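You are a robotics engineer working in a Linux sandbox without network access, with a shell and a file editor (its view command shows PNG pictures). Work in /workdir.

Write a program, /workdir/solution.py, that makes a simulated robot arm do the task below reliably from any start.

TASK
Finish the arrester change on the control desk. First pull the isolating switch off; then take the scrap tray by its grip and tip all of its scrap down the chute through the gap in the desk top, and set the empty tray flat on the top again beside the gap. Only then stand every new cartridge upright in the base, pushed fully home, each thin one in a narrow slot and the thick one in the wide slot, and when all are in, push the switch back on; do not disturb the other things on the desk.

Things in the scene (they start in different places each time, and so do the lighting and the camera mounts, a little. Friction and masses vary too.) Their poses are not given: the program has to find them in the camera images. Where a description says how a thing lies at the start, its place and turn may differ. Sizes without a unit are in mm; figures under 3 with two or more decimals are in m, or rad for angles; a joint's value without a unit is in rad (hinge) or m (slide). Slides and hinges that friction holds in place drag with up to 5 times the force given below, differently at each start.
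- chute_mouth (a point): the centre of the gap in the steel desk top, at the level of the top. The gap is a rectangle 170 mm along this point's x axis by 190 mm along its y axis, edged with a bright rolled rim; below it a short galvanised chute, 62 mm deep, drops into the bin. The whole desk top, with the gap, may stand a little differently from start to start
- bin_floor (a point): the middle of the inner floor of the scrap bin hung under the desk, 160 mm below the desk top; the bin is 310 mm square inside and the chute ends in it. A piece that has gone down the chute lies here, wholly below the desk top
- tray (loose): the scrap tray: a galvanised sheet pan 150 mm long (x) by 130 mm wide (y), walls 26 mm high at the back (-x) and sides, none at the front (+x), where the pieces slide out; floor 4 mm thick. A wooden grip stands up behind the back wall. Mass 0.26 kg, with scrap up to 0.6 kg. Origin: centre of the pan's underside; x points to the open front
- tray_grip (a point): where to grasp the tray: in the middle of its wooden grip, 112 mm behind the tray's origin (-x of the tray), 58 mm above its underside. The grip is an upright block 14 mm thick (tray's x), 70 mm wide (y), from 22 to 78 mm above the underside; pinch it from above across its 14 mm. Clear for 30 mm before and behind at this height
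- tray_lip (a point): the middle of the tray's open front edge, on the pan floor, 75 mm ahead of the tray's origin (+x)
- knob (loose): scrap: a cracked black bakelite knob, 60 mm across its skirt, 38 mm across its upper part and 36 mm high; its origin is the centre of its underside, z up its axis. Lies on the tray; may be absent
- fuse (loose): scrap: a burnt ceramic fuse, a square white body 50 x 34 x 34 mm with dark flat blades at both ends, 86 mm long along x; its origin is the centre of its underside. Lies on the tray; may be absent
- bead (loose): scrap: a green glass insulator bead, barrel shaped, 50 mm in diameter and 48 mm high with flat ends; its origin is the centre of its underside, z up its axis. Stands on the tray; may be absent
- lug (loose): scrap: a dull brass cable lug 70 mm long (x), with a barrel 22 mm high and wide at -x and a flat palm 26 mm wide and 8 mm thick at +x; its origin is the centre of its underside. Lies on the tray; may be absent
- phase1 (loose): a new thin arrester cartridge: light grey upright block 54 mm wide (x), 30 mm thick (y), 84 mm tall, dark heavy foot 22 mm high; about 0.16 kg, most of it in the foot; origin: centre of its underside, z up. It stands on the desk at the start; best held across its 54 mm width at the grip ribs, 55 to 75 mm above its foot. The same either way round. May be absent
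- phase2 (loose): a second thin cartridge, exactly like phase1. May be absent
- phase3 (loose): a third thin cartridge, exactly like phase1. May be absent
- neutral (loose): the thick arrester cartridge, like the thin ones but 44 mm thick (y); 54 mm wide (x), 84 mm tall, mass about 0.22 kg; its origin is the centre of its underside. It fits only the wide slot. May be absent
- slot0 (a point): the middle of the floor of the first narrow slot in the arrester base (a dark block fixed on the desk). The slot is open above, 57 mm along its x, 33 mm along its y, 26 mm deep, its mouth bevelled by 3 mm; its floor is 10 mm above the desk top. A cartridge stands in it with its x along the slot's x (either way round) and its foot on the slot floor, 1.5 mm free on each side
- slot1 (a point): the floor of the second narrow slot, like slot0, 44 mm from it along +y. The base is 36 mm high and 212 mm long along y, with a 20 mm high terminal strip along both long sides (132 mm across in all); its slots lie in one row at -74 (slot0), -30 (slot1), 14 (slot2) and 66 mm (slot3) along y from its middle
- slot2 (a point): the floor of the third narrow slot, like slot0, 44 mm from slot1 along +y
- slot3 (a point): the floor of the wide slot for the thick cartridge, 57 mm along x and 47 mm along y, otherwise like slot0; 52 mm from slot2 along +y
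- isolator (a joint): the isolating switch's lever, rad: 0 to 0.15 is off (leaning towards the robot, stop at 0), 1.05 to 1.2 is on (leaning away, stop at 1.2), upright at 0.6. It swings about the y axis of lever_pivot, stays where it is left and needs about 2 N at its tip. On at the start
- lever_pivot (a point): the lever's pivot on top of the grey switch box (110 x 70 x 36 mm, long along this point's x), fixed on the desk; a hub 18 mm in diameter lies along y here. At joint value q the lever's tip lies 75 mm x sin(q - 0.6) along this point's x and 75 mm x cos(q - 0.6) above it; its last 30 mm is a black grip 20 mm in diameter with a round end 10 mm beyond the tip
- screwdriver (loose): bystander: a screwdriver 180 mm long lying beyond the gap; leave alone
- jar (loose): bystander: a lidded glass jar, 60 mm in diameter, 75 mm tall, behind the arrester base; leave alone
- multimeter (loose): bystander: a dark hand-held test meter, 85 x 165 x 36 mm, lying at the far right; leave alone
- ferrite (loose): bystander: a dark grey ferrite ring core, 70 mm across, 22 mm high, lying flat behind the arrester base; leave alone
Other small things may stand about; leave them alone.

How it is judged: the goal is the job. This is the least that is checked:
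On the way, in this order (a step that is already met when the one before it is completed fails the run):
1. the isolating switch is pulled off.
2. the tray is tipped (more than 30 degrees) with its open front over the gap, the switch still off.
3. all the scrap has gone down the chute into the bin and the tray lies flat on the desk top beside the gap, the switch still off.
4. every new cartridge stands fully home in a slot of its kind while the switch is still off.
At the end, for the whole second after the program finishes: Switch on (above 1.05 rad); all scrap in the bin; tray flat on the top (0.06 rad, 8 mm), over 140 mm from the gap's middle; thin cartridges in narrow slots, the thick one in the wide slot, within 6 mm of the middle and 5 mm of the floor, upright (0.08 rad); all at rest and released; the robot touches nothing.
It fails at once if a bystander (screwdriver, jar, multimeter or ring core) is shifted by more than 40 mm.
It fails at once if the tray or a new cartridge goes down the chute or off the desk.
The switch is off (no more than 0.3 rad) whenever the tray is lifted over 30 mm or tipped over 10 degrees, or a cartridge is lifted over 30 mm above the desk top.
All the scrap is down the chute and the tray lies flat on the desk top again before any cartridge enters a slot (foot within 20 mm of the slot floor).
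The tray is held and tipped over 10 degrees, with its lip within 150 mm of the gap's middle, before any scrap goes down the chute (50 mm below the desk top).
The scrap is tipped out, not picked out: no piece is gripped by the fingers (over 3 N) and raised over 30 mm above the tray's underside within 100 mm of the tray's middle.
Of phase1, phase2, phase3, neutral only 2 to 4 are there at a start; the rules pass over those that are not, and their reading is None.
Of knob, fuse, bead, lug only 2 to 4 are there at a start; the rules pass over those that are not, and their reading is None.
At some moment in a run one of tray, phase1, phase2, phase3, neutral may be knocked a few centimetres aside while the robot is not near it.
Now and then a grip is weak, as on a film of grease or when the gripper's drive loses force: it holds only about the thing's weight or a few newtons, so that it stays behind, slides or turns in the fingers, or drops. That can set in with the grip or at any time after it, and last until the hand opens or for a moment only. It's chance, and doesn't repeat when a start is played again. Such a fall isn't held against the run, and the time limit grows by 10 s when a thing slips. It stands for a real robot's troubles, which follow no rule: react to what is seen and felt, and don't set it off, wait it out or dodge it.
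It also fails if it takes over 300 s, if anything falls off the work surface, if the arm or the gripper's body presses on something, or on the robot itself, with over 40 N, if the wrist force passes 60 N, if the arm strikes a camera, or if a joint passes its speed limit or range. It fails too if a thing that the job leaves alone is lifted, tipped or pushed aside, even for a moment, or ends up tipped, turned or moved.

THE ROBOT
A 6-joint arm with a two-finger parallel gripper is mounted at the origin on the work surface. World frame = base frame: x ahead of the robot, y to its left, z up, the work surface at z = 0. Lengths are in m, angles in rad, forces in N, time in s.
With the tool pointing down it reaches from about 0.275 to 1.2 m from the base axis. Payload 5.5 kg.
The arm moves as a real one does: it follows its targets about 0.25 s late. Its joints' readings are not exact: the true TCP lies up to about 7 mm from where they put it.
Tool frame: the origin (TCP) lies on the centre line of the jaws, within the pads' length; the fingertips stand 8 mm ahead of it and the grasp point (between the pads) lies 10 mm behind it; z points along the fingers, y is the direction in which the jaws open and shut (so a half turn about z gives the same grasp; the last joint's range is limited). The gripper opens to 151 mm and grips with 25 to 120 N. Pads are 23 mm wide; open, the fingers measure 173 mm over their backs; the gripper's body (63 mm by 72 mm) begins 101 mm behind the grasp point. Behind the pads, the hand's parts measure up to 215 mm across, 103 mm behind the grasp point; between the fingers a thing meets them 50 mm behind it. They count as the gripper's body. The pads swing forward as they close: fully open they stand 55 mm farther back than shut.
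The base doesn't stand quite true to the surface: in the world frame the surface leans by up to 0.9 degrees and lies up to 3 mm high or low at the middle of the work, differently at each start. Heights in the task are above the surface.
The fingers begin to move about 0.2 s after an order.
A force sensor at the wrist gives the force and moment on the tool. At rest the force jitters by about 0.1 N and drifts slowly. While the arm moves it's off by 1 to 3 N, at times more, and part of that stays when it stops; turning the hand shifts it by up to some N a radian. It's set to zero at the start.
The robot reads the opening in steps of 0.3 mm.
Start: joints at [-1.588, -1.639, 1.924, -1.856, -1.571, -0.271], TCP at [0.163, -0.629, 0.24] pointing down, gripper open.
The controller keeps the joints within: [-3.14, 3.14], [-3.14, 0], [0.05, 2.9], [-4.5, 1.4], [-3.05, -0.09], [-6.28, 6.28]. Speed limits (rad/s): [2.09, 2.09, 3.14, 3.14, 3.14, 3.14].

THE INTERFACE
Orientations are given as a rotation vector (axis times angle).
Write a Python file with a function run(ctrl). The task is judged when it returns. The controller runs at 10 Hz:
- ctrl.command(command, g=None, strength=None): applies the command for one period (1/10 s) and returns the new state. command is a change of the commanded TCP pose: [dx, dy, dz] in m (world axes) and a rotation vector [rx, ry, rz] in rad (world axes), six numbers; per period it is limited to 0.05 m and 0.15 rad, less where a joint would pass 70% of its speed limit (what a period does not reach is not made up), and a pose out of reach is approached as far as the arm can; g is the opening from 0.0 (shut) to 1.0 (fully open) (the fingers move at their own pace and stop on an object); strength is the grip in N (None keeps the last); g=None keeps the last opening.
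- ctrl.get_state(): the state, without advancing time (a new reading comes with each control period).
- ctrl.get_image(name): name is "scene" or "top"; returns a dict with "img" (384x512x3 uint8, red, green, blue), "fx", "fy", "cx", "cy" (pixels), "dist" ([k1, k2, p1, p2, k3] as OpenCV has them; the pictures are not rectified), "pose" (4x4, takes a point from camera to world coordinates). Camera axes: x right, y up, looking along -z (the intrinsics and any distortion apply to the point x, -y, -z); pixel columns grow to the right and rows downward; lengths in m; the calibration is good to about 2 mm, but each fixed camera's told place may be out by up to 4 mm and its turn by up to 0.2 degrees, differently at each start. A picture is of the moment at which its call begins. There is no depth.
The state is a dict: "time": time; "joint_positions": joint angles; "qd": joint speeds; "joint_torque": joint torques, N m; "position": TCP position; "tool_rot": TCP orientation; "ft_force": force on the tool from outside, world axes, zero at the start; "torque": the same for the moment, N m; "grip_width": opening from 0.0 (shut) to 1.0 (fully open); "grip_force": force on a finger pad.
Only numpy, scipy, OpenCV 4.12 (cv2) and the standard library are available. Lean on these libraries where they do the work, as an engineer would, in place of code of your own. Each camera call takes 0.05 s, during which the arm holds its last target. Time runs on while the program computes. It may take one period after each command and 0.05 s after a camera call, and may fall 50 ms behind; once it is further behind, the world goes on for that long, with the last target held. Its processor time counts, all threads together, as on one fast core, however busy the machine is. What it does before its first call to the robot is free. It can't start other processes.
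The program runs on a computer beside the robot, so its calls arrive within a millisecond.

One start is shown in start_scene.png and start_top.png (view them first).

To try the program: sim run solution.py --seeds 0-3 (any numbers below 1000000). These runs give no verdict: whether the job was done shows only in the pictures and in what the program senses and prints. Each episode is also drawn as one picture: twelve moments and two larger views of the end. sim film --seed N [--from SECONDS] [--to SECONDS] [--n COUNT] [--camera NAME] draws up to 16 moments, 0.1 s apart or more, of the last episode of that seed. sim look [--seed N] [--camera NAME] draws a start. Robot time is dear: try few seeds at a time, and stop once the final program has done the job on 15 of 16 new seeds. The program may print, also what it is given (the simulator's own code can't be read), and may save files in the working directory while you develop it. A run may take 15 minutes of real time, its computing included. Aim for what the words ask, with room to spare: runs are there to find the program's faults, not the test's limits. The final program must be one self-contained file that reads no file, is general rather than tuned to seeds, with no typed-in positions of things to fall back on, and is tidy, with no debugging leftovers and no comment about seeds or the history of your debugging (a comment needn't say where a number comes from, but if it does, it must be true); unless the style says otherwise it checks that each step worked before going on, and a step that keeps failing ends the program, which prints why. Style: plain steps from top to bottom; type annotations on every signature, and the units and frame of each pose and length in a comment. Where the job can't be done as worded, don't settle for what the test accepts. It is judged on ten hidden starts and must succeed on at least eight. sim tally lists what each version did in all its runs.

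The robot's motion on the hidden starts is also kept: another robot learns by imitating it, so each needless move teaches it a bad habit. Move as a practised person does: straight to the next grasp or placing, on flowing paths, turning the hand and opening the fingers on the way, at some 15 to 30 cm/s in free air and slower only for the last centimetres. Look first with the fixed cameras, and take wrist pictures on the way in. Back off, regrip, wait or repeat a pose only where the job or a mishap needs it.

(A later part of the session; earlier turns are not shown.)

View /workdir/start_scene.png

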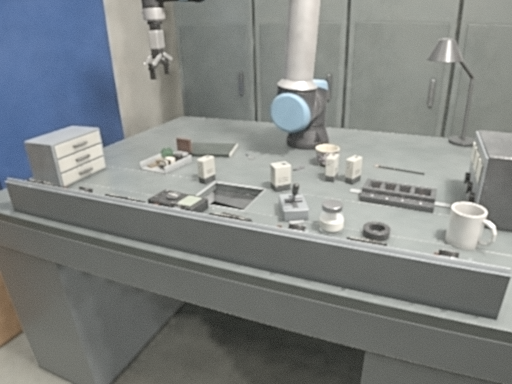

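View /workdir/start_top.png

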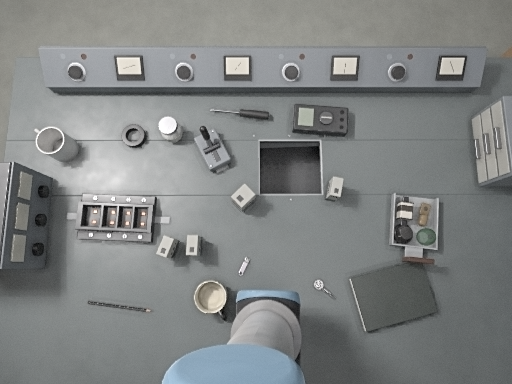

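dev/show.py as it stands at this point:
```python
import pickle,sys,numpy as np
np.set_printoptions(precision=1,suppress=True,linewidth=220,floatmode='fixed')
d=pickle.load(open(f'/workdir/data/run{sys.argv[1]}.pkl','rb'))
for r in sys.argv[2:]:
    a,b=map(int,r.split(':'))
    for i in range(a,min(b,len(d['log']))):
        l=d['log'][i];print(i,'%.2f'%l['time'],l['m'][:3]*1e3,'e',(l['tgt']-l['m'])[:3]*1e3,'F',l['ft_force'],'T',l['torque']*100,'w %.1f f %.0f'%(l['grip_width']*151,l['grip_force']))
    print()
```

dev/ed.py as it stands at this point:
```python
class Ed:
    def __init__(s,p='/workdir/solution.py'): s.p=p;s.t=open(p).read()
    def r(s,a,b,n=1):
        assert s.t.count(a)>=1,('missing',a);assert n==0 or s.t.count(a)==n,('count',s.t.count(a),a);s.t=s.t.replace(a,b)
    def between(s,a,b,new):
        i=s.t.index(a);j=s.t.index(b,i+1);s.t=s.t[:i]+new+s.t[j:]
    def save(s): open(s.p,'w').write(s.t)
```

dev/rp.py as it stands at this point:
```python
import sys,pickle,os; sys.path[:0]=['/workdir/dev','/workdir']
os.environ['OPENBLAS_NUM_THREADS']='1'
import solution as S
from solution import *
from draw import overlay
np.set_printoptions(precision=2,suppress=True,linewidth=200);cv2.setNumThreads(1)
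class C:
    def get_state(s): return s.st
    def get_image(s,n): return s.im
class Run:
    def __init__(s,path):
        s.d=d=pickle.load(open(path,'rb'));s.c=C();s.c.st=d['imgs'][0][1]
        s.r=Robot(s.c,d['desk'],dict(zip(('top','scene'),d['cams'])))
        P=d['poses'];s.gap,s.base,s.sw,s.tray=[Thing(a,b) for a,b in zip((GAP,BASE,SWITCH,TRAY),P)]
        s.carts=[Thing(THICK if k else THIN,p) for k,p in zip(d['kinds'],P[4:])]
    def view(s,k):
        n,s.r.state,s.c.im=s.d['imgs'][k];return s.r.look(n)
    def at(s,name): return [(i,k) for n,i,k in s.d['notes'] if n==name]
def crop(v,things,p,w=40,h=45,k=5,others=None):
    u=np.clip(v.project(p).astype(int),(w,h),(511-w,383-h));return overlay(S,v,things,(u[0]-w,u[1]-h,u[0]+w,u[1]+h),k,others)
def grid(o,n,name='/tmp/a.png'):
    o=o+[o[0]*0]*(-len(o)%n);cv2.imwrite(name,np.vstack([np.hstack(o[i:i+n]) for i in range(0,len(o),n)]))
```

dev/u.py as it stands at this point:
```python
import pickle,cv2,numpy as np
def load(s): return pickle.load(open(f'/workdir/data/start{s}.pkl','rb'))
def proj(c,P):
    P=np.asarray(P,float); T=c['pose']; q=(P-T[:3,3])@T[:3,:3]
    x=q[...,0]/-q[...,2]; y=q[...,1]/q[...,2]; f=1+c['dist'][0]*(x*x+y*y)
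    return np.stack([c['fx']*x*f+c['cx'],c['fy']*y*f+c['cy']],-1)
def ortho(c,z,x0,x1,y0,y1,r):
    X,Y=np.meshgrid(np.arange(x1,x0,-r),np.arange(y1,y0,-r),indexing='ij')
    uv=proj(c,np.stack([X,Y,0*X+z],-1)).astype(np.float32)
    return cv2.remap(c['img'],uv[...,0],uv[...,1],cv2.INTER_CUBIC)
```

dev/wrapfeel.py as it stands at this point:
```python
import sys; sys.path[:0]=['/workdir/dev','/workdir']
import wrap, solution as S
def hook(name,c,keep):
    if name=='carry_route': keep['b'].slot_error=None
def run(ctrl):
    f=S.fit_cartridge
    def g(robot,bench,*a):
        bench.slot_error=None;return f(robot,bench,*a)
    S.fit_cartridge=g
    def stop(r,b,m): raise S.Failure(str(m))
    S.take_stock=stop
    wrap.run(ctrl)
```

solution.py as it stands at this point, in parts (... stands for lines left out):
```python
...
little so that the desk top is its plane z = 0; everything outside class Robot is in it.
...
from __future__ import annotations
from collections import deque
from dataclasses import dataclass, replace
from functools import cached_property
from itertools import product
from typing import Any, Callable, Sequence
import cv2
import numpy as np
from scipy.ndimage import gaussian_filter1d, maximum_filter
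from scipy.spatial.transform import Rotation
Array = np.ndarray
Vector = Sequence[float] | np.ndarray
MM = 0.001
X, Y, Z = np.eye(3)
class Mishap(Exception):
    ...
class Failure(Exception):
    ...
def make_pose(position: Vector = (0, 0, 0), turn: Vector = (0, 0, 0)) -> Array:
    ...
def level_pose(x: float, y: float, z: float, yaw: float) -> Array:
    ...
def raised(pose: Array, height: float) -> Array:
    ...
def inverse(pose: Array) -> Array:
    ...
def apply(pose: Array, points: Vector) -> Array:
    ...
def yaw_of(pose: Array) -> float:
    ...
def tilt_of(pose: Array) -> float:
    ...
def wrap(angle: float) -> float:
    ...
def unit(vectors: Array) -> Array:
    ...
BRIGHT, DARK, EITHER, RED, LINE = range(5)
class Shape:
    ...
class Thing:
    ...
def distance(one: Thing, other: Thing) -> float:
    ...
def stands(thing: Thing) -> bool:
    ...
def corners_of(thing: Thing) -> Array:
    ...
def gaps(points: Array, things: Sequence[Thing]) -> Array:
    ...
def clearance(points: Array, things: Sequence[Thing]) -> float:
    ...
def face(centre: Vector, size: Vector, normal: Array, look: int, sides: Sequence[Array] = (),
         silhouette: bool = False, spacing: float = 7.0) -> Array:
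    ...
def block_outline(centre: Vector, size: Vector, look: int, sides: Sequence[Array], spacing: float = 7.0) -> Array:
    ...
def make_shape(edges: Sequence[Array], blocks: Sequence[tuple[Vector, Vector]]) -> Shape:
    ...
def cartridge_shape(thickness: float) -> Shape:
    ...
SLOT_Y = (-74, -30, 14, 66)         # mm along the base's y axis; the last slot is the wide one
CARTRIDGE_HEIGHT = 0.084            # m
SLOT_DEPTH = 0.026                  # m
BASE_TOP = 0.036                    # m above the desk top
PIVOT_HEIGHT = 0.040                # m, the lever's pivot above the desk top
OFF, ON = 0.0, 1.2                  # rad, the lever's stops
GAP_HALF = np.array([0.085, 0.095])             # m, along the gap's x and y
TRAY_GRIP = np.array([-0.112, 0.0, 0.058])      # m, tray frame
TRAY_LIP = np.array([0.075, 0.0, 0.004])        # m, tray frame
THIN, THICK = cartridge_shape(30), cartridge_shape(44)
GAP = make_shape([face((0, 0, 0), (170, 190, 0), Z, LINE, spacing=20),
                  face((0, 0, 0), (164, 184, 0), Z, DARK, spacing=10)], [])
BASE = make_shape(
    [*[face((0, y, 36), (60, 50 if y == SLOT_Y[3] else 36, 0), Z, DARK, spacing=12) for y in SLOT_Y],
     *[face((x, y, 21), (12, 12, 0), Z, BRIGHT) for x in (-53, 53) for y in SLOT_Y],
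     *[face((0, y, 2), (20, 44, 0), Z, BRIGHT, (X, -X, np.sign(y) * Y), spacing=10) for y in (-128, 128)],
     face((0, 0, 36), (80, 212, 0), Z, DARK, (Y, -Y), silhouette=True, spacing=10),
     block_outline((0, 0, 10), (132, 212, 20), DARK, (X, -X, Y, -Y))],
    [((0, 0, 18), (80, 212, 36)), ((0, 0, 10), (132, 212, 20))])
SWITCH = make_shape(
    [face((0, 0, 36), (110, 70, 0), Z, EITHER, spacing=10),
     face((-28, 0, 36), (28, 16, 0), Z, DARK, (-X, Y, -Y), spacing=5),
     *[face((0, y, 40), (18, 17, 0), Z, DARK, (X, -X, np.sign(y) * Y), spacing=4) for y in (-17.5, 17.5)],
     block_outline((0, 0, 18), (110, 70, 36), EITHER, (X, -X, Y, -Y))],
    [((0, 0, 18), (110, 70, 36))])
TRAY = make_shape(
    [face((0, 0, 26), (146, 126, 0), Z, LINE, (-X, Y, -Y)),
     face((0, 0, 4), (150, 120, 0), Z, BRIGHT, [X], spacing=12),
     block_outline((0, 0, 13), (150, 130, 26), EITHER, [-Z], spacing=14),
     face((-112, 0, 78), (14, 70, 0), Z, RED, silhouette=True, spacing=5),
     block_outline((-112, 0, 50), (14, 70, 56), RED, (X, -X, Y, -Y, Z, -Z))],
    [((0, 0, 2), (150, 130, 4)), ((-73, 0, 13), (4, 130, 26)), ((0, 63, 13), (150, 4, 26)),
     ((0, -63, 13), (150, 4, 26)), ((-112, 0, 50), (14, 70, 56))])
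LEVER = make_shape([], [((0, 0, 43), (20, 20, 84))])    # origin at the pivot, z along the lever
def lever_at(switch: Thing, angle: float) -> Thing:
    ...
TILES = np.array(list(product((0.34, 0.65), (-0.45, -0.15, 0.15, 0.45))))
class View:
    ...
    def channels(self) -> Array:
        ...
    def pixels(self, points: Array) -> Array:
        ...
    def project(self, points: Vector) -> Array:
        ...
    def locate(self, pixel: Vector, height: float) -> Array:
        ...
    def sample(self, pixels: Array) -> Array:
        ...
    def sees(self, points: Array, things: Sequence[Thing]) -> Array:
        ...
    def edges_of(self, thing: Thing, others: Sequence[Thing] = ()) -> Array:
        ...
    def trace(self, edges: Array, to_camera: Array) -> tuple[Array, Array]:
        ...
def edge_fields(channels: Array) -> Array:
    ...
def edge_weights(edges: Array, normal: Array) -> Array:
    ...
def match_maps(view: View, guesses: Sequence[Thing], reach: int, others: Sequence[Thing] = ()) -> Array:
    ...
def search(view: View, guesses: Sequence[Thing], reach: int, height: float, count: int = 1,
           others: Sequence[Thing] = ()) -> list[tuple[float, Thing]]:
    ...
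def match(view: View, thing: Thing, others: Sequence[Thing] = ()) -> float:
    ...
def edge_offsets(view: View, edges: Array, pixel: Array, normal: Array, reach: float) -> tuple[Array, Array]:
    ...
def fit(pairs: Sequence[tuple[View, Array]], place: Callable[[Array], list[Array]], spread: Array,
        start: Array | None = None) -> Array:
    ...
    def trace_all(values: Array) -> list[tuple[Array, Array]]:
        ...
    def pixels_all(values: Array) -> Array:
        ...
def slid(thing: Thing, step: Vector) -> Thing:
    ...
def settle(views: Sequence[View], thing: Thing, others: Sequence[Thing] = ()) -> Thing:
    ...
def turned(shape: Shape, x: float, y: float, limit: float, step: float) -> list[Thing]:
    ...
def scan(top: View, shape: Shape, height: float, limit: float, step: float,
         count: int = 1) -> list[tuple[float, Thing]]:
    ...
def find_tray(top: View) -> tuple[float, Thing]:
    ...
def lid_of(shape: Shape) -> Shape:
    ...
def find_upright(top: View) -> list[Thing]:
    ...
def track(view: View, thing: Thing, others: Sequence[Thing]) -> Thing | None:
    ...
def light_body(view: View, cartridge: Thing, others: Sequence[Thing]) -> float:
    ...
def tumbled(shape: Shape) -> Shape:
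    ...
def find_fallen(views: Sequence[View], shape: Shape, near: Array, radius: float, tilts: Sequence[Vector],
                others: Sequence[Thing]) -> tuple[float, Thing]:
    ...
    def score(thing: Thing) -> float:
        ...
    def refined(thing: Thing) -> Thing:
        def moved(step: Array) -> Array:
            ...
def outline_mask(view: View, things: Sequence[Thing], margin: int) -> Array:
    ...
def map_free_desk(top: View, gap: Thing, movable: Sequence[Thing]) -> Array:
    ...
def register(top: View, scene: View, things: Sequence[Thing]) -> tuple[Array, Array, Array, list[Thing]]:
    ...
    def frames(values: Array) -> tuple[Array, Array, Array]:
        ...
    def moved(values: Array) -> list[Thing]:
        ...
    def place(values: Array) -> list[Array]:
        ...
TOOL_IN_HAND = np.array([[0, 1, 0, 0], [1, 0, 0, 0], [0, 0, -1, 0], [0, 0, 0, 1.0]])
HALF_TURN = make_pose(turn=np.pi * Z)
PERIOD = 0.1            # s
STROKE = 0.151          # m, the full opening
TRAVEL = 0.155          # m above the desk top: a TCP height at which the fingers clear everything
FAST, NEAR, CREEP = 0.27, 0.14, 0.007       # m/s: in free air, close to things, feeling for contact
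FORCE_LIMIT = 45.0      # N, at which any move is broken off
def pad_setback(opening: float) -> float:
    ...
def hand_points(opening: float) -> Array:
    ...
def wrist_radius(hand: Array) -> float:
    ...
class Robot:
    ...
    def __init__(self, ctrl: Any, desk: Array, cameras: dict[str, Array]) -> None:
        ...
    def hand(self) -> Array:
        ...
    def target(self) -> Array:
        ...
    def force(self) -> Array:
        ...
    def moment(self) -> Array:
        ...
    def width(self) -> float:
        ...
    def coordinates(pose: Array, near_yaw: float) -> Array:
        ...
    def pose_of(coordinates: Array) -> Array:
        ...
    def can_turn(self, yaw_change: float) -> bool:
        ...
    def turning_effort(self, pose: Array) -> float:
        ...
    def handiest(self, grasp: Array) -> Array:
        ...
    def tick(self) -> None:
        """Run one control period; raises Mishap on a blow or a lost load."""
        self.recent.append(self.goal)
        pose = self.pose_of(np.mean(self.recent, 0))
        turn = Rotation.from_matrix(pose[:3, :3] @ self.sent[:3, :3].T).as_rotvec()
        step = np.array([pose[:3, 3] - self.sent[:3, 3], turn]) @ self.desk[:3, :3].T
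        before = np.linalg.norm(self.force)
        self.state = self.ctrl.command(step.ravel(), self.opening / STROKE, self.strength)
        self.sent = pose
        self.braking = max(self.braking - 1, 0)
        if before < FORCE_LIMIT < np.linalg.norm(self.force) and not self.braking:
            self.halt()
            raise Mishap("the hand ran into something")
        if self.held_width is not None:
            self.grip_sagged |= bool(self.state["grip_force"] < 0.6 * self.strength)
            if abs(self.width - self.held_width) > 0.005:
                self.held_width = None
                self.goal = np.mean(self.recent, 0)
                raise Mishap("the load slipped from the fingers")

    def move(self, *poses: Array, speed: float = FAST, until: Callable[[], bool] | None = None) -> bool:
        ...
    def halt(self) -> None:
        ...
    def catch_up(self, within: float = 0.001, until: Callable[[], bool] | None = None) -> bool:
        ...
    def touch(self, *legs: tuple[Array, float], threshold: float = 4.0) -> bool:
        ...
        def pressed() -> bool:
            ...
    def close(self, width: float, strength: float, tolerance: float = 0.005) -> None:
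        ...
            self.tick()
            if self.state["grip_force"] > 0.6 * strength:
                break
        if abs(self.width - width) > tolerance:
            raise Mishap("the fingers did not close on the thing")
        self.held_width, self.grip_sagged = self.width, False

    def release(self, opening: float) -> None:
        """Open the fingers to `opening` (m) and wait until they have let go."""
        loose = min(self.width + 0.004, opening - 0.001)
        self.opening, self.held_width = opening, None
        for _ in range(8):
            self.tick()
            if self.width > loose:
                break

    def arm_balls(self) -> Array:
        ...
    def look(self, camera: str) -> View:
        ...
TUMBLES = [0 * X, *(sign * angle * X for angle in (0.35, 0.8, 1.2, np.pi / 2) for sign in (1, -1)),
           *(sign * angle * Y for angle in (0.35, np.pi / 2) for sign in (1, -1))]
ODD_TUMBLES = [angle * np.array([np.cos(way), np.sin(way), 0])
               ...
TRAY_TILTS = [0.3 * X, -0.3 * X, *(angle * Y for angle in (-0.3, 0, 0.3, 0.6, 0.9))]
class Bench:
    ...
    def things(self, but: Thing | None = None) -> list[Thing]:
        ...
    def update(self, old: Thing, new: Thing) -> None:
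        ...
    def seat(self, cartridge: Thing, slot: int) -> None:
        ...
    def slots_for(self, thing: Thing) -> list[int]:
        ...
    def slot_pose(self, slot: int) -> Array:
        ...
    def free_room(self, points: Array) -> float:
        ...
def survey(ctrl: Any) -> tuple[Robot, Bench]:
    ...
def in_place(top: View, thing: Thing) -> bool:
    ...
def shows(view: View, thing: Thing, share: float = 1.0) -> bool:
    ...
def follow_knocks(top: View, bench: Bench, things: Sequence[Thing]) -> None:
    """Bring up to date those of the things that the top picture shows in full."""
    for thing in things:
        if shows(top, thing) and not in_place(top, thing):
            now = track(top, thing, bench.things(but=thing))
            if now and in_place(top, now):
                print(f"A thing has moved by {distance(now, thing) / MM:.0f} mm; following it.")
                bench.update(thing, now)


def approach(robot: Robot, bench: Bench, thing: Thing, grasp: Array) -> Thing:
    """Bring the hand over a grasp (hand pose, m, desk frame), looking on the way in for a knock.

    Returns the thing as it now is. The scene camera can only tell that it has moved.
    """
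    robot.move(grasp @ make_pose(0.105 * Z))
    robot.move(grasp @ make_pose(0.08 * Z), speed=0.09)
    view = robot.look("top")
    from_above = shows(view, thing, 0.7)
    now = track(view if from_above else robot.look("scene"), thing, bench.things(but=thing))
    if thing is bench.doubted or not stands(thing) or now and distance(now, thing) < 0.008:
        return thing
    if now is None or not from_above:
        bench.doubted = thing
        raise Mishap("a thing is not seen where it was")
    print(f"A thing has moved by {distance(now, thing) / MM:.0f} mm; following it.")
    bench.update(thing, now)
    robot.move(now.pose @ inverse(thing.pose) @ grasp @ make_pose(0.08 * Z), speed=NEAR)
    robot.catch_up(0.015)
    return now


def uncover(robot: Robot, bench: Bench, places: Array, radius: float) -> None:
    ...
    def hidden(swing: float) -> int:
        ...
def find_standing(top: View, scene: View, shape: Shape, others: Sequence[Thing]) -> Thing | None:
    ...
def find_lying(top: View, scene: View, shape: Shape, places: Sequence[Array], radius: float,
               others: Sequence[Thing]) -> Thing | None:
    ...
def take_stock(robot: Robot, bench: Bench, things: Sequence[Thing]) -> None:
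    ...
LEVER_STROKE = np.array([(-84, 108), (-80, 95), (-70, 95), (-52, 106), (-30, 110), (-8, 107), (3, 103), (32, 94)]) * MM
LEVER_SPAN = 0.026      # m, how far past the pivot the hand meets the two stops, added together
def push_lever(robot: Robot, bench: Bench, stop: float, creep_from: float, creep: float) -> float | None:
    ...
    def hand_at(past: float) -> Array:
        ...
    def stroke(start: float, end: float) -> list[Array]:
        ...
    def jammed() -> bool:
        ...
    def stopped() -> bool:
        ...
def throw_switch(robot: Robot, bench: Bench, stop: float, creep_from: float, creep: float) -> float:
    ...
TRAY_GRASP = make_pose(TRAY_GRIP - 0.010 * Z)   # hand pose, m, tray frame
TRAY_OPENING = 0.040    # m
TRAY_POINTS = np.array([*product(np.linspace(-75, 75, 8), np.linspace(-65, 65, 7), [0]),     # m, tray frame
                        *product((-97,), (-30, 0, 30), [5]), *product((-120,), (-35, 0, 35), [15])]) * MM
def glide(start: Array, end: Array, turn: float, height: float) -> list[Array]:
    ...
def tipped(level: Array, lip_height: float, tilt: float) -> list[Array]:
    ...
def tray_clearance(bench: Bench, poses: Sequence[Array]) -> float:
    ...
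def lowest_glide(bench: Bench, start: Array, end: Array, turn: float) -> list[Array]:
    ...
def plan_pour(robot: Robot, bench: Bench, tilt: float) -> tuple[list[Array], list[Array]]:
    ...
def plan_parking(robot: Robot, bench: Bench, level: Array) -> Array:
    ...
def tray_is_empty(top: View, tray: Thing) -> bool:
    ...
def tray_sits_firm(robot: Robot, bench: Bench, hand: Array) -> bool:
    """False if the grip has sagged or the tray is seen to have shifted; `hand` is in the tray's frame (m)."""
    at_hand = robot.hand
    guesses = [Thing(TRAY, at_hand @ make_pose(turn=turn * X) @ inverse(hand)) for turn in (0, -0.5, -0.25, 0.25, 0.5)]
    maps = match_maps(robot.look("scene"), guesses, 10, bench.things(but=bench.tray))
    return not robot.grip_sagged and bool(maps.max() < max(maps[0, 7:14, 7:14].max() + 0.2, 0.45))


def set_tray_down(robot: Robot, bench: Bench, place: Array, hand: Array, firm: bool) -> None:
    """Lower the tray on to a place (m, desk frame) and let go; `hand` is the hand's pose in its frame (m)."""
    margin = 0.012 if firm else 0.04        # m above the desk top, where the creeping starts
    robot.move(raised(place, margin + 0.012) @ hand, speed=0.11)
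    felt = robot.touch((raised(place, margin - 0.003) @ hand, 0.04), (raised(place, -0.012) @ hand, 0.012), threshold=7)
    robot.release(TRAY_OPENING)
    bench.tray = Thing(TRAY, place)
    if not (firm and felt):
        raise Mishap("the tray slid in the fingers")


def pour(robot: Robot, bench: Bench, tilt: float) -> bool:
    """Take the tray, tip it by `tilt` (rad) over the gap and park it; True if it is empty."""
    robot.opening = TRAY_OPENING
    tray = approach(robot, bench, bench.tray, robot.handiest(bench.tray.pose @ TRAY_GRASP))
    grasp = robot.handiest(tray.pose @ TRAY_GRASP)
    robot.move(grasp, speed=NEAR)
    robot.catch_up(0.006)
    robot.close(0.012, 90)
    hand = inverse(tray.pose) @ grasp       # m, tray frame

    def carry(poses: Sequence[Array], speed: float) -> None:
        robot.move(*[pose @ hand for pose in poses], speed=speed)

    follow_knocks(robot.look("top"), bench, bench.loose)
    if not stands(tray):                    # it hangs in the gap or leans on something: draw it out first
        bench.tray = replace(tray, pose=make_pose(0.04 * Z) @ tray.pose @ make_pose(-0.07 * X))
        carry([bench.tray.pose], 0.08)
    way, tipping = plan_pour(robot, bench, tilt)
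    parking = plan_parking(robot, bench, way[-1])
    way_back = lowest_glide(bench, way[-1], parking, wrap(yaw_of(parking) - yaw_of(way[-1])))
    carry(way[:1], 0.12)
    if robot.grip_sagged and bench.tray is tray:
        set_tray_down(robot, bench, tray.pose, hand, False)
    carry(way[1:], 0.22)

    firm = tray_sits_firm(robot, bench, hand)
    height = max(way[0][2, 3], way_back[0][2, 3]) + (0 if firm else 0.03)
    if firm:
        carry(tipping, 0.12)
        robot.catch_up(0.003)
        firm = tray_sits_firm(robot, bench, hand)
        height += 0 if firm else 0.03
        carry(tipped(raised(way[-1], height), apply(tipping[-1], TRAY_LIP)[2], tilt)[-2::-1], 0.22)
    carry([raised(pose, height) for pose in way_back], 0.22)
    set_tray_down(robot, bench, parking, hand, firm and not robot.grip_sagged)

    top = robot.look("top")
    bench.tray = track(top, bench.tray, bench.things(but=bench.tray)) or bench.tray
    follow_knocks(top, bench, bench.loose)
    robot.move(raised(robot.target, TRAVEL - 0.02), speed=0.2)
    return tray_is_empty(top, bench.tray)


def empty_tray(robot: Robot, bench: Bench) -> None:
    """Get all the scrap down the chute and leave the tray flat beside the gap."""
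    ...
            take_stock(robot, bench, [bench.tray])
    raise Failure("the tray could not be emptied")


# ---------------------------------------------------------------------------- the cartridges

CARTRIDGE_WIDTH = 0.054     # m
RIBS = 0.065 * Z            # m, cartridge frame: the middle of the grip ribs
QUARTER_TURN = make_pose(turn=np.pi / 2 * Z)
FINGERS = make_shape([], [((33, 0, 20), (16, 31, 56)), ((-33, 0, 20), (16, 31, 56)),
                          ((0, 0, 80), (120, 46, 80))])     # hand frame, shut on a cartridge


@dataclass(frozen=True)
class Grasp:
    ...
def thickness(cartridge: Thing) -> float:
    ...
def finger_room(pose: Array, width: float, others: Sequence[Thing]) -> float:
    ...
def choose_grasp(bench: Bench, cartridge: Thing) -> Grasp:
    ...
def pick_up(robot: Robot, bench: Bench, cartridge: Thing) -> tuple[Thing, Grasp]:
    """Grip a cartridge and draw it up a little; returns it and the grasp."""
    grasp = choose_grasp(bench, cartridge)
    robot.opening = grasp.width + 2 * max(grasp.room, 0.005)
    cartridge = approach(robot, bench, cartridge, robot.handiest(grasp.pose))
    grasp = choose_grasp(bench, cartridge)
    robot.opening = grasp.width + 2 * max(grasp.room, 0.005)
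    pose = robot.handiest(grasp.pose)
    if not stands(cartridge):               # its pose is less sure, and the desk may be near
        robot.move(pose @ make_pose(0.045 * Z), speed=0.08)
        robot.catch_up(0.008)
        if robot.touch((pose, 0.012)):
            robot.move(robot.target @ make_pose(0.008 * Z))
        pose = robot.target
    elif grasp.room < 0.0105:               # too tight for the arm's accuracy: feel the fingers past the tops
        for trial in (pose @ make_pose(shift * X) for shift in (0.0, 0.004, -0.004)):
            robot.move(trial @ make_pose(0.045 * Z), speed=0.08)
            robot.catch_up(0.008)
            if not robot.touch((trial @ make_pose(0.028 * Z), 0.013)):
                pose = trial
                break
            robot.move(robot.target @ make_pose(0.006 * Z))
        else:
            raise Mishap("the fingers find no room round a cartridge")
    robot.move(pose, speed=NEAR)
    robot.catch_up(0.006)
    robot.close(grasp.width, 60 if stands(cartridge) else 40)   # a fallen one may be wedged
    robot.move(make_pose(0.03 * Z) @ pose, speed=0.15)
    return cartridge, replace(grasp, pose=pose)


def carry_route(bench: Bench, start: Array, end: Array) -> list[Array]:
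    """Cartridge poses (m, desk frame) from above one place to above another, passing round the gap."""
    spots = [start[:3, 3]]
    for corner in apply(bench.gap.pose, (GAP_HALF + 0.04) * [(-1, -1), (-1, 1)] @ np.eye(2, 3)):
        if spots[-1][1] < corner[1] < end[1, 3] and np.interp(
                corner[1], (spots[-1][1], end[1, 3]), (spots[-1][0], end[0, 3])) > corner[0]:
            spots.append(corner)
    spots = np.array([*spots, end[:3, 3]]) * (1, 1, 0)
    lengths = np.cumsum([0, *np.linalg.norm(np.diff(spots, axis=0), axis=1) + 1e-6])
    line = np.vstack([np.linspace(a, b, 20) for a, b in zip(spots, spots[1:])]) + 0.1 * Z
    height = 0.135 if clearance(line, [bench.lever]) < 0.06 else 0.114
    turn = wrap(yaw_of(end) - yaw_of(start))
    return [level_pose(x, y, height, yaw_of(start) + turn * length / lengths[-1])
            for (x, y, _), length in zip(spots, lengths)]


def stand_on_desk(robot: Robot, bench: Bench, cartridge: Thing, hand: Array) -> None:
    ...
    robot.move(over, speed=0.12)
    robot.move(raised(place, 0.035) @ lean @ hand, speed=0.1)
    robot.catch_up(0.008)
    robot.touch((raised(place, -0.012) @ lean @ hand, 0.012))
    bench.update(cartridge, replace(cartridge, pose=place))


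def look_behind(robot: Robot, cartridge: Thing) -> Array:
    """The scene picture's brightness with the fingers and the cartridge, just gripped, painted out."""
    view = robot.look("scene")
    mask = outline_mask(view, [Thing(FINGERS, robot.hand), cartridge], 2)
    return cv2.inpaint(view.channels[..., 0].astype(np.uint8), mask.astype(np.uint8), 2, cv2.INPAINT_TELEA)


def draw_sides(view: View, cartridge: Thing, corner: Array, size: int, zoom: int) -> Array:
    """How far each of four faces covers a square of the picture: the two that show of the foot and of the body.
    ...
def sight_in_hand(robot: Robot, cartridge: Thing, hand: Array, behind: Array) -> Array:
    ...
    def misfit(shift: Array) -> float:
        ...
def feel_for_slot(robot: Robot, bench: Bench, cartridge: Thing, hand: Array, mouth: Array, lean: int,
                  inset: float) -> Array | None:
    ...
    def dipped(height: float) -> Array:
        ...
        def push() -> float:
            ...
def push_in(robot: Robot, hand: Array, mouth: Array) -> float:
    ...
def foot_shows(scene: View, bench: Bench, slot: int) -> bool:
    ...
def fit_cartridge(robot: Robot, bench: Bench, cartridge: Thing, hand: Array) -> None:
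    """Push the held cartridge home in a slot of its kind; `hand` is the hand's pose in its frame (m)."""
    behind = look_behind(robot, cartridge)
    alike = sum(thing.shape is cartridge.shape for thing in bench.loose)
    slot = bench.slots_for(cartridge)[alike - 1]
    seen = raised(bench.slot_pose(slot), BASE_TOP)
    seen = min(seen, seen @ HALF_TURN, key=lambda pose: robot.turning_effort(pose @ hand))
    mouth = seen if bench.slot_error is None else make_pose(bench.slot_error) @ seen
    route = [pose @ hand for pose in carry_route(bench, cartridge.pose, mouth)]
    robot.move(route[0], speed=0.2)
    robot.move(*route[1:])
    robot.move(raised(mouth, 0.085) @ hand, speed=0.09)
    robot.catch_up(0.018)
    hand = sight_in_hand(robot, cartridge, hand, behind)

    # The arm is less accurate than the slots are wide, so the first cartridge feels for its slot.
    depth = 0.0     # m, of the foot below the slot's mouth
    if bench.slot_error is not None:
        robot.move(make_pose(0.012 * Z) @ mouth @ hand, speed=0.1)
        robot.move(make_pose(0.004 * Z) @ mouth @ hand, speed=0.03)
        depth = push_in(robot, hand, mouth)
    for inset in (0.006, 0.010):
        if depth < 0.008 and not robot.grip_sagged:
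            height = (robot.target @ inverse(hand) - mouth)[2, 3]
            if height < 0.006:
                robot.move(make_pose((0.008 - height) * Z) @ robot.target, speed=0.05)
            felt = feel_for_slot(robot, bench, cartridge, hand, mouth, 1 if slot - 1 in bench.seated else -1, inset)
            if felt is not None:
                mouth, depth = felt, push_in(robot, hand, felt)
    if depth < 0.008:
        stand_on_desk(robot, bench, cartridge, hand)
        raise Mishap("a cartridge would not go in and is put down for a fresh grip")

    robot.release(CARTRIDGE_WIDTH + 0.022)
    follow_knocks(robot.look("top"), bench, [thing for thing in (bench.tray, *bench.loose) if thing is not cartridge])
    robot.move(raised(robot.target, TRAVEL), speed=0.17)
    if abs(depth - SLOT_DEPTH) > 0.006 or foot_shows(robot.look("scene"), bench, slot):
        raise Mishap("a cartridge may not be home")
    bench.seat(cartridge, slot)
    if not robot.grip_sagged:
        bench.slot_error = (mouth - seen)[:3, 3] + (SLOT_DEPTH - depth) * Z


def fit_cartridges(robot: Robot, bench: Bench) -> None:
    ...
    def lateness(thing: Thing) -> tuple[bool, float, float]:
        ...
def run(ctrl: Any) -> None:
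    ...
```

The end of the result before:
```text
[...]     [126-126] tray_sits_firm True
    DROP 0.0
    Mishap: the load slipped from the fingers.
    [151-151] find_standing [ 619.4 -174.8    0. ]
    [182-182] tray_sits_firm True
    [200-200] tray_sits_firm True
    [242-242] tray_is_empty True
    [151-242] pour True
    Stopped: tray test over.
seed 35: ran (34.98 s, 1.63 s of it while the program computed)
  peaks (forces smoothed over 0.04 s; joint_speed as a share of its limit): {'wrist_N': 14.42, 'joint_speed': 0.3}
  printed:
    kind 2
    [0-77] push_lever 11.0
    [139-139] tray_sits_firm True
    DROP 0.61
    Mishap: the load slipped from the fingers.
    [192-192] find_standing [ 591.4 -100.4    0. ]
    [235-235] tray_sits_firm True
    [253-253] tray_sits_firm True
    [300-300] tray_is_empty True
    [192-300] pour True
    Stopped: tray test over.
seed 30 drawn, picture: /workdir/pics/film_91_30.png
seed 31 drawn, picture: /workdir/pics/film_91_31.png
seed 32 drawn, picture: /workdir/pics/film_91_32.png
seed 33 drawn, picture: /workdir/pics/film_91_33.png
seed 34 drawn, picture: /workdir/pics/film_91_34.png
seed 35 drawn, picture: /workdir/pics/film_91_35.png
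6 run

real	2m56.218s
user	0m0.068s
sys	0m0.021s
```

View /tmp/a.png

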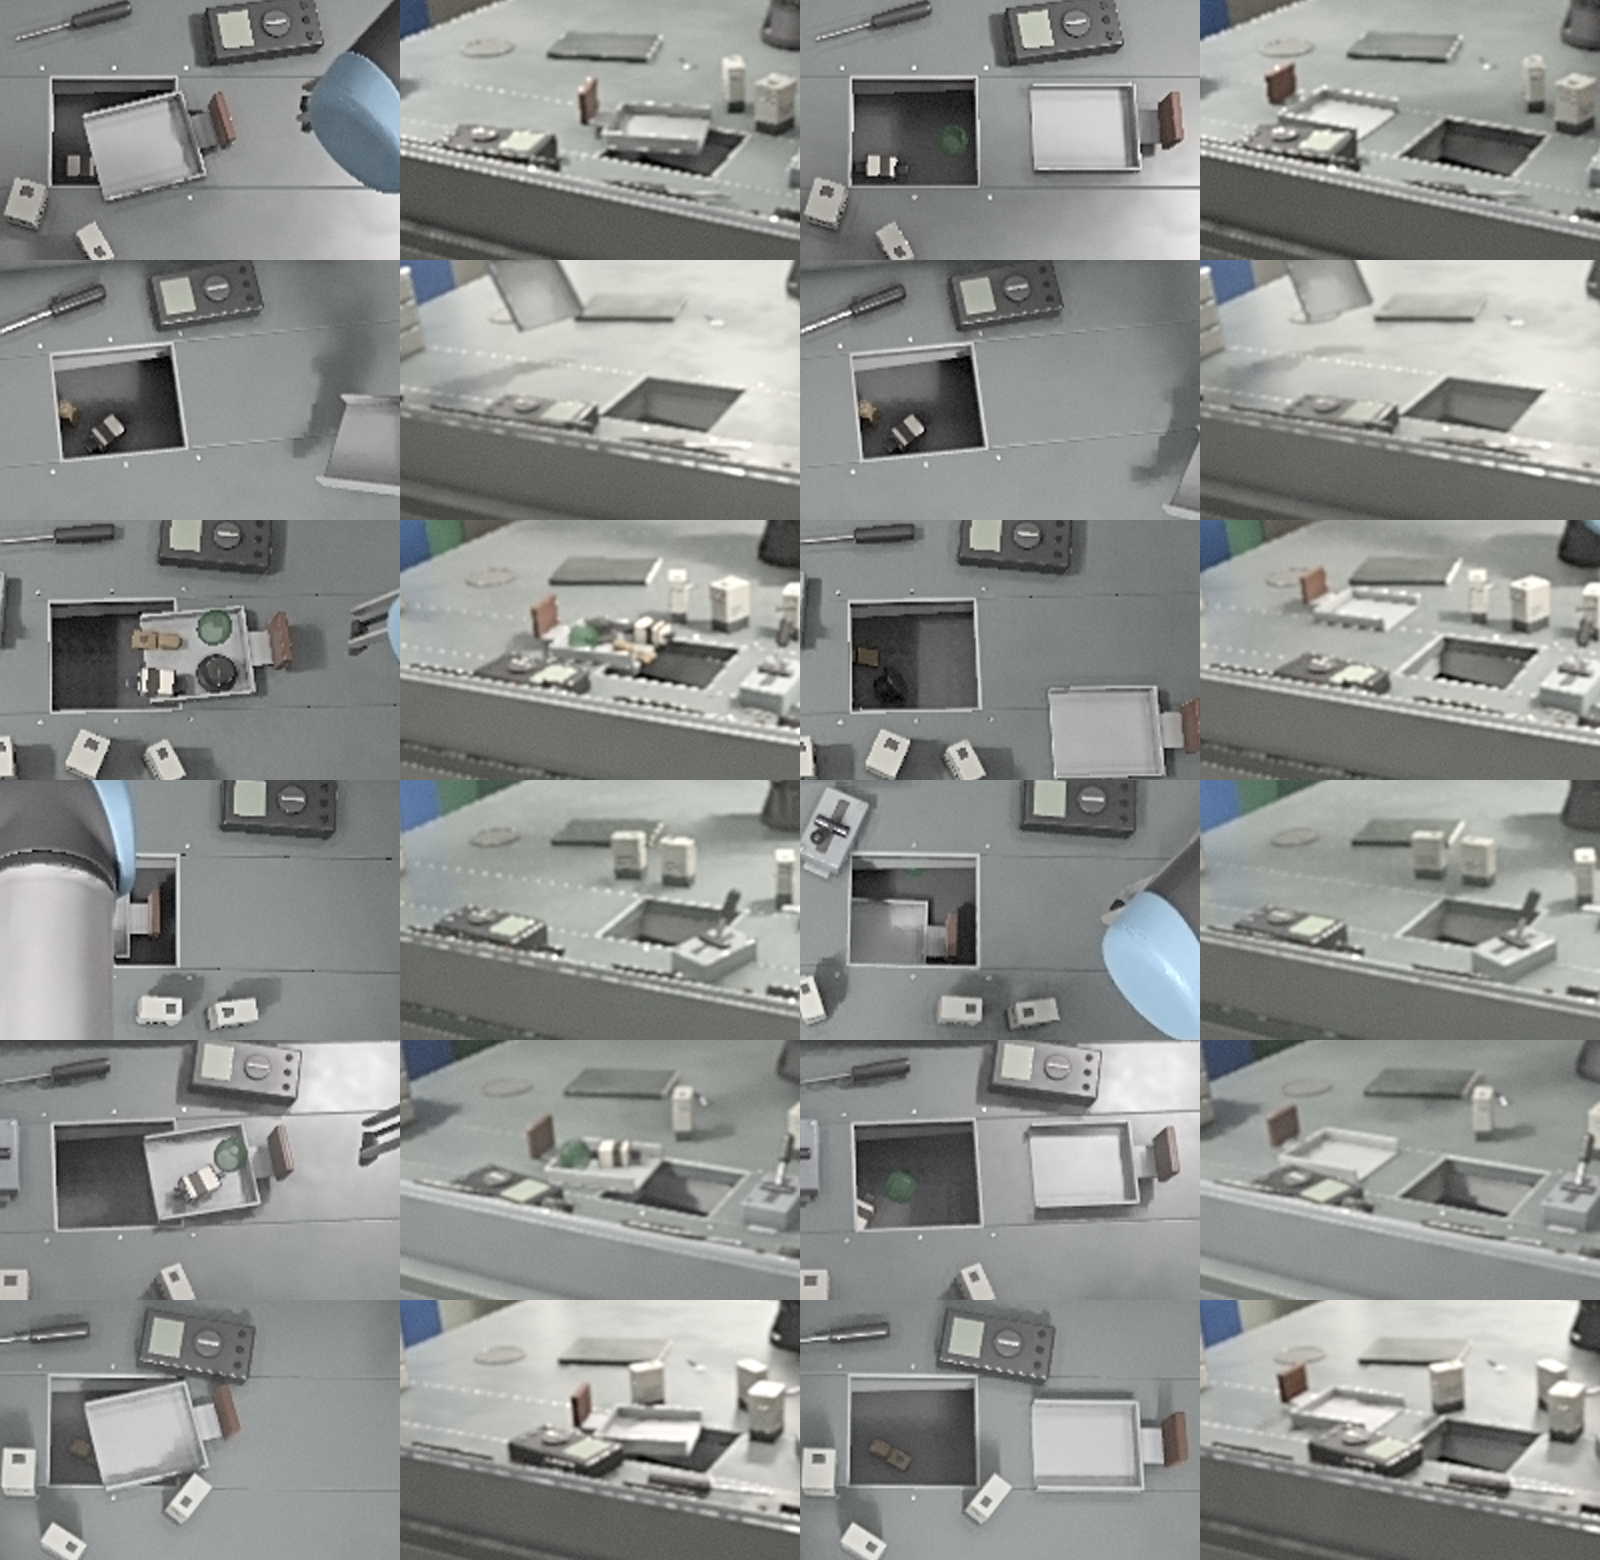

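```bash
cd /workdir && python3 dev/show.py 31 152:176 | cut -c1-125
```

```text
152 16.92 [ 623.7 -271.1  159.0] e [ 0.6 21.0 15.8] F [-1.9 -0.9 -3.5] T [161.3   0.6   1.2] w 10.9 f 93
153 17.02 [ 623.8 -262.7  164.7] e [ 0.5 22.5 14.3] F [-1.1  0.0 -4.1] T [199.9  -6.9   4.2] w 10.9 f 93
154 17.12 [ 623.8 -253.7  169.9] e [ 0.5 21.2 12.2] F [ 0.3  0.3 -4.4] T [239.5  -2.2   4.1] w 10.9 f 93
155 17.22 [ 623.7 -245.0  174.2] e [ 0.6 17.7  9.7] F [-1.9  1.1 -4.7] T [260.6  -2.4   3.5] w 10.9 f 93
156 17.32 [ 623.7 -237.4  177.8] e [ 0.6 12.8  7.0] F [-0.7  1.0 -3.3] T [289.2  -1.5   3.7] w 10.9 f 93
157 17.42 [ 623.8 -231.6  180.5] e [0.5 7.0 4.3] F [-0.0  2.0 -3.1] T [323.4   1.5   1.4] w 25.1 f 1
158 17.52 [ 623.9 -228.0  182.2] e [0.4 3.4 2.6] F [ 0.0  0.7 -4.5] T [311.3   0.2   5.1] w 34.9 f 1
159 17.62 [ 624.0 -226.1  183.3] e [0.3 3.7 3.6] F [-0.6 -0.8 -3.2] T [299.7  -0.6   5.5] w 34.9 f 1
160 17.72 [ 624.0 -224.4  184.6] e [0.3 6.5 6.7] F [-0.7 -0.3 -3.7] T [304.3   0.7   4.1] w 48.3 f 1
161 17.82 [ 624.0 -221.8  187.0] e [ 0.3 10.6 10.9] F [-0.4 -0.4 -3.2] T [299.5   0.7   4.1] w 49.2 f 1
162 17.92 [ 624.0 -217.6  191.0] e [ 0.2 15.4 15.6] F [-0.4 -0.7 -4.2] T [305.2   1.0   3.6] w 49.2 f 1
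163 18.02 [ 624.1 -211.6  196.7] e [ 0.2 16.1 16.4] F [-0.9  0.7 -3.6] T [321.9   3.2   2.7] w 49.2 f 1
164 18.12 [ 624.2 -204.9  203.0] e [ 0.0 13.9 14.5] F [-0.3 -0.1 -4.4] T [308.2   0.4   4.5] w 49.2 f 1
165 18.22 [ 624.3 -199.1  208.8] e [-0.1 10.3 10.9] F [-0.6  1.8 -3.5] T [300.0   1.4   3.7] w 49.2 f 1
166 18.32 [ 624.4 -194.6  212.9] e [-0.1  5.9  6.8] F [-0.3  0.5 -3.9] T [287.1  -0.1   4.8] w 49.2 f 1
167 18.42 [ 624.2 -192.1  215.2] e [0.0 3.3 4.5] F [-0.4  1.3 -3.7] T [269.8  -1.3   4.1] w 49.2 f 1
168 18.52 [ 624.0 -190.9  216.2] e [0.3 2.2 3.6] F [-0.0  0.3 -3.4] T [250.5  -0.6   3.4] w 49.2 f 1
169 18.62 [ 623.8 -190.3  216.5] e [0.5 1.6 3.3] F [ 0.2  1.3 -4.2] T [224.8  -1.8   3.0] w 49.2 f 1
170 18.72 [ 623.6 -190.0  216.6] e [0.7 1.3 3.3] F [ 0.2  1.6 -2.8] T [194.6  -3.2   1.8] w 49.2 f 1
171 18.82 [ 623.5 -189.8  216.6] e [0.8 1.0 3.3] F [-1.0  0.0 -3.3] T [157.3  -2.4   2.0] w 49.2 f 1
172 18.92 [ 623.3 -189.6  216.6] e [0.9 0.8 3.3] F [-0.6  0.4 -2.6] T [118.5  -2.4   1.3] w 49.2 f 1
173 19.02 [ 623.3 -189.3  216.7] e [1.0 0.6 3.3] F [ 0.2 -0.8 -3.9] T [76.9 -5.3  1.6] w 49.2 f 1
174 19.12 [ 623.3 -189.2  217.1] e [1.0 0.4 2.9] F [-0.9 -1.7 -3.2] T [45.6 -2.9  2.2] w 49.2 f 1
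175 19.22 [ 623.5 -189.0  217.7] e [0.8 0.3 2.3] F [-0.4 -1.3 -2.7] T [28.6 -1.4  1.1] w 49.2 f 1
```

```bash
cd /workdir && python3 - <<'E'
import sys; sys.path.insert(0,'dev')
from ed import Ed
e=Ed()
e.r('''            self.grip_sagged |= bool(self.state["grip_force"] < 0.6 * self.strength)
            if abs(self.width - self.held_width) > 0.005:''','''            self.grip_sagged |= bool(self.state["grip_force"] < 0.6 * self.strength
                                     or self.width > self.held_width + 0.004)
            if self.width < self.held_width - 0.005:''')
e.r('''    def release(self''','''    def take(self, grasp: Array, width: float, strength: float, lifted: Array, speed: float) -> None:
        """Go to a grasp, grip as `close` does and lift; both hand poses are in m in the desk frame.

        A grip that gives way as the load comes on is opened and made afresh.
        """
        opening = self.opening
        for _ in range(3):
            self.move(grasp, speed=NEAR)
            self.catch_up(0.006)
            self.close(width, strength)
            if not self.move(lifted, speed=speed, until=lambda: self.grip_sagged and (self.hand - grasp)[2, 3] < 0.01):
                return
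            print("The grip gives way; gripping again.")
            self.release(opening)
        raise Mishap("the grip keeps giving way")

    def release(self''')
e.r('''    view = robot.look("top")
    from_above = shows(view, thing, 0.7)
    now = track(view if from_above else''','''    top = robot.look("top")
    follow_knocks(top, bench, [other for other in bench.loose if other is not thing])
    from_above = shows(top, thing, 0.7)
    now = track(top if from_above else''')
e.r("if shows(top, thing) and not in_place(top, thing):","if stands(thing) and shows(top, thing) and not in_place(top, thing):")
e.between('def set_tray_down','    firm = tray_sits_firm(robot, bench, hand)\n    height','''def set_tray_down(robot: Robot, bench: Bench, place: Array, hand: Array, firm: bool) -> None:
    """Lower the tray on to a place (m, desk frame) and let go; `hand` is the hand's pose in its frame (m)."""
    margin = 0.012 if firm else 0.04        # m above the desk top, where the creeping starts
    start = (robot.target @ inverse(hand))[2, 3]
    robot.move(raised(place, min(margin + 0.012, start)) @ hand, speed=0.11)
    felt = robot.touch((raised(place, min(margin - 0.003, start)) @ hand, 0.04), (raised(place, -0.012) @ hand, 0.012),
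                       threshold=7)
    robot.release(TRAY_OPENING)
    bench.tray = Thing(TRAY, place)
    if not (firm and felt):
        raise Mishap("the tray slid in the fingers")


def pour(robot: Robot, bench: Bench, tilt: float) -> bool:
    """Take the tray, tip it by `tilt` (rad) over the gap and park it; True if it is empty."""
    robot.opening = TRAY_OPENING
    tray = approach(robot, bench, bench.tray, robot.handiest(bench.tray.pose @ TRAY_GRASP))
    grasp = robot.handiest(tray.pose @ TRAY_GRASP)
    hand = inverse(tray.pose) @ grasp       # m, tray frame
    if not stands(tray):                    # it hangs in the gap or leans on something, and is drawn out backwards
        bench.tray = replace(tray, pose=make_pose(0.04 * Z) @ tray.pose @ make_pose(-0.07 * X))
    way, tipping = plan_pour(robot, bench, tilt)
    parking = plan_parking(robot, bench, way[-1])
    way_back = lowest_glide(bench, way[-1], parking, wrap(yaw_of(parking) - yaw_of(way[-1])))

    def carry(poses: Sequence[Array], speed: float) -> None:
        robot.move(*[pose @ hand for pose in poses], speed=speed)

    def below() -> Array:
        """The place (m, desk frame) under the tray."""
        pose = robot.hand @ inverse(hand)
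        return level_pose(*pose[:2, 3], 0, yaw_of(pose))

    def must_land() -> bool:
        """Whether the grip has sagged and there is free desk below."""
        return (robot.grip_sagged and bench.free_room(apply(below(), TRAY_POINTS)) > 0.003
                and tray_clearance(bench, [below()]) > 0.01)

    robot.take(grasp, 0.012, 90, (way[0] if stands(tray) else bench.tray.pose) @ hand, 0.12)
    if robot.move(*[pose @ hand for pose in way], speed=0.22, until=must_land):
        set_tray_down(robot, bench, below(), hand, False)

''')
e.r('''    robot.move(pose, speed=NEAR)
    robot.catch_up(0.006)
    robot.close(grasp.width, 60 if stands(cartridge) else 40)   # a fallen one may be wedged
    robot.move(make_pose(0.03 * Z) @ pose, speed=0.15)
''','''    strength = 60 if stands(cartridge) else 40      # N; a fallen one may be wedged
    robot.take(pose, grasp.width, strength, make_pose((CARRY - max(cartridge.pose[2, 3], 0)) * Z) @ pose, 0.18)
''')
e.r('''"""Grip a cartridge and draw it up a little; returns it and the grasp."""''','''"""Grip a cartridge and lift it; returns it, as it stood, and the grasp."""''')
e.r("if clearance(line, [bench.lever]) < 0.06 else 0.114","if clearance(line, [bench.lever]) < 0.06 else CARRY")
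e.r('''RIBS = 0.065''','''CARRY = 0.114               # m above the desk top: a carried foot clears the other cartridges
RIBS = 0.065''')
e.r('''    robot.move(route[0], speed=0.2)
    robot.move(*route[1:])
''','''    robot.move(*route)
''')
e.r('''def look_behind(robot: Robot, cartridge: Thing) -> Array:
    """The scene picture's brightness with the fingers and the cartridge, just gripped, painted out."""
    view = robot.look("scene")
    mask = outline_mask(view, [Thing(FINGERS, robot.hand), cartridge], 2)''','''def look_behind(robot: Robot, cartridge: Thing, hand: Array) -> Array:
    """The scene picture's brightness with the fingers and the held cartridge painted out.

    `hand` is the hand's pose (m) in the cartridge's frame.
    """
    view = robot.look("scene")
    mask = outline_mask(view, [Thing(FINGERS, robot.hand), replace(cartridge, pose=robot.hand @ inverse(hand))], 3)''')
e.r("look_behind(robot, cartridge)","look_behind(robot, cartridge, hand)")
e.save()
E
cat > dev/t29.py <<'E'
import sys,os; sys.path[:0]=['/workdir/dev','/workdir']
from rp import *
import time,pickle
from u import load
class C2:
    def __init__(s,d): s.d=d
    def get_image(s,n): return s.d[n]
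    def get_state(s): return s.d['state'] if 'state' in s.d else s.d['st']
print(load(0).keys())
for s in range(0,48):
    r,b=survey(C2(load(s)));r.goal[3]=yaw_of(r.handiest(b.tray.pose@TRAY_GRASP))
    t=time.time();way,tip=plan_pour(r,b,.8);t1=time.time();p=plan_parking(r,b,way[-1]);t2=time.time()
    print(s,'%.0f %.0f ms'%((t1-t)*1e3,(t2-t1)*1e3),'start' if p is b.tray.pose else '','d %.0f'%(1e3*np.linalg.norm((p-b.gap.pose)[:2,3])),'move %.0f'%(1e3*np.linalg.norm((p-way[-1])[:2,3])),end=' | ' if s%4!=3 else '\n')
E
python3 dev/t29.py
```

```text
dict_keys(['top', 'scene', 'top2'])
Traceback (most recent call last):
  File "/workdir/dev/t29.py", line 11, in <module>
    r,b=survey(C2(load(s)));r.goal[3]=yaw_of(r.handiest(b.tray.pose@TRAY_GRASP))
        ~~~~~~^^^^^^^^^^^^^
  File "/workdir/solution.py", line 894, in survey
    return (Robot(ctrl, desk, {"top": top_pose, "scene": scene_pose}),
            ~~~~~^^^^^^^^^^^^^^^^^^^^^^^^^^^^^^^^^^^^^^^^^^^^^^^^^^^^
  File "/workdir/solution.py", line 647, in __init__
    self.state = ctrl.get_state()
                 ~~~~~~~~~~~~~~^^
  File "/workdir/dev/t29.py", line 8, in get_state
    def get_state(s): return s.d['state'] if 'state' in s.d else s.d['st']
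                                                                 ~~~^^^^^^
KeyError: 'st'
```

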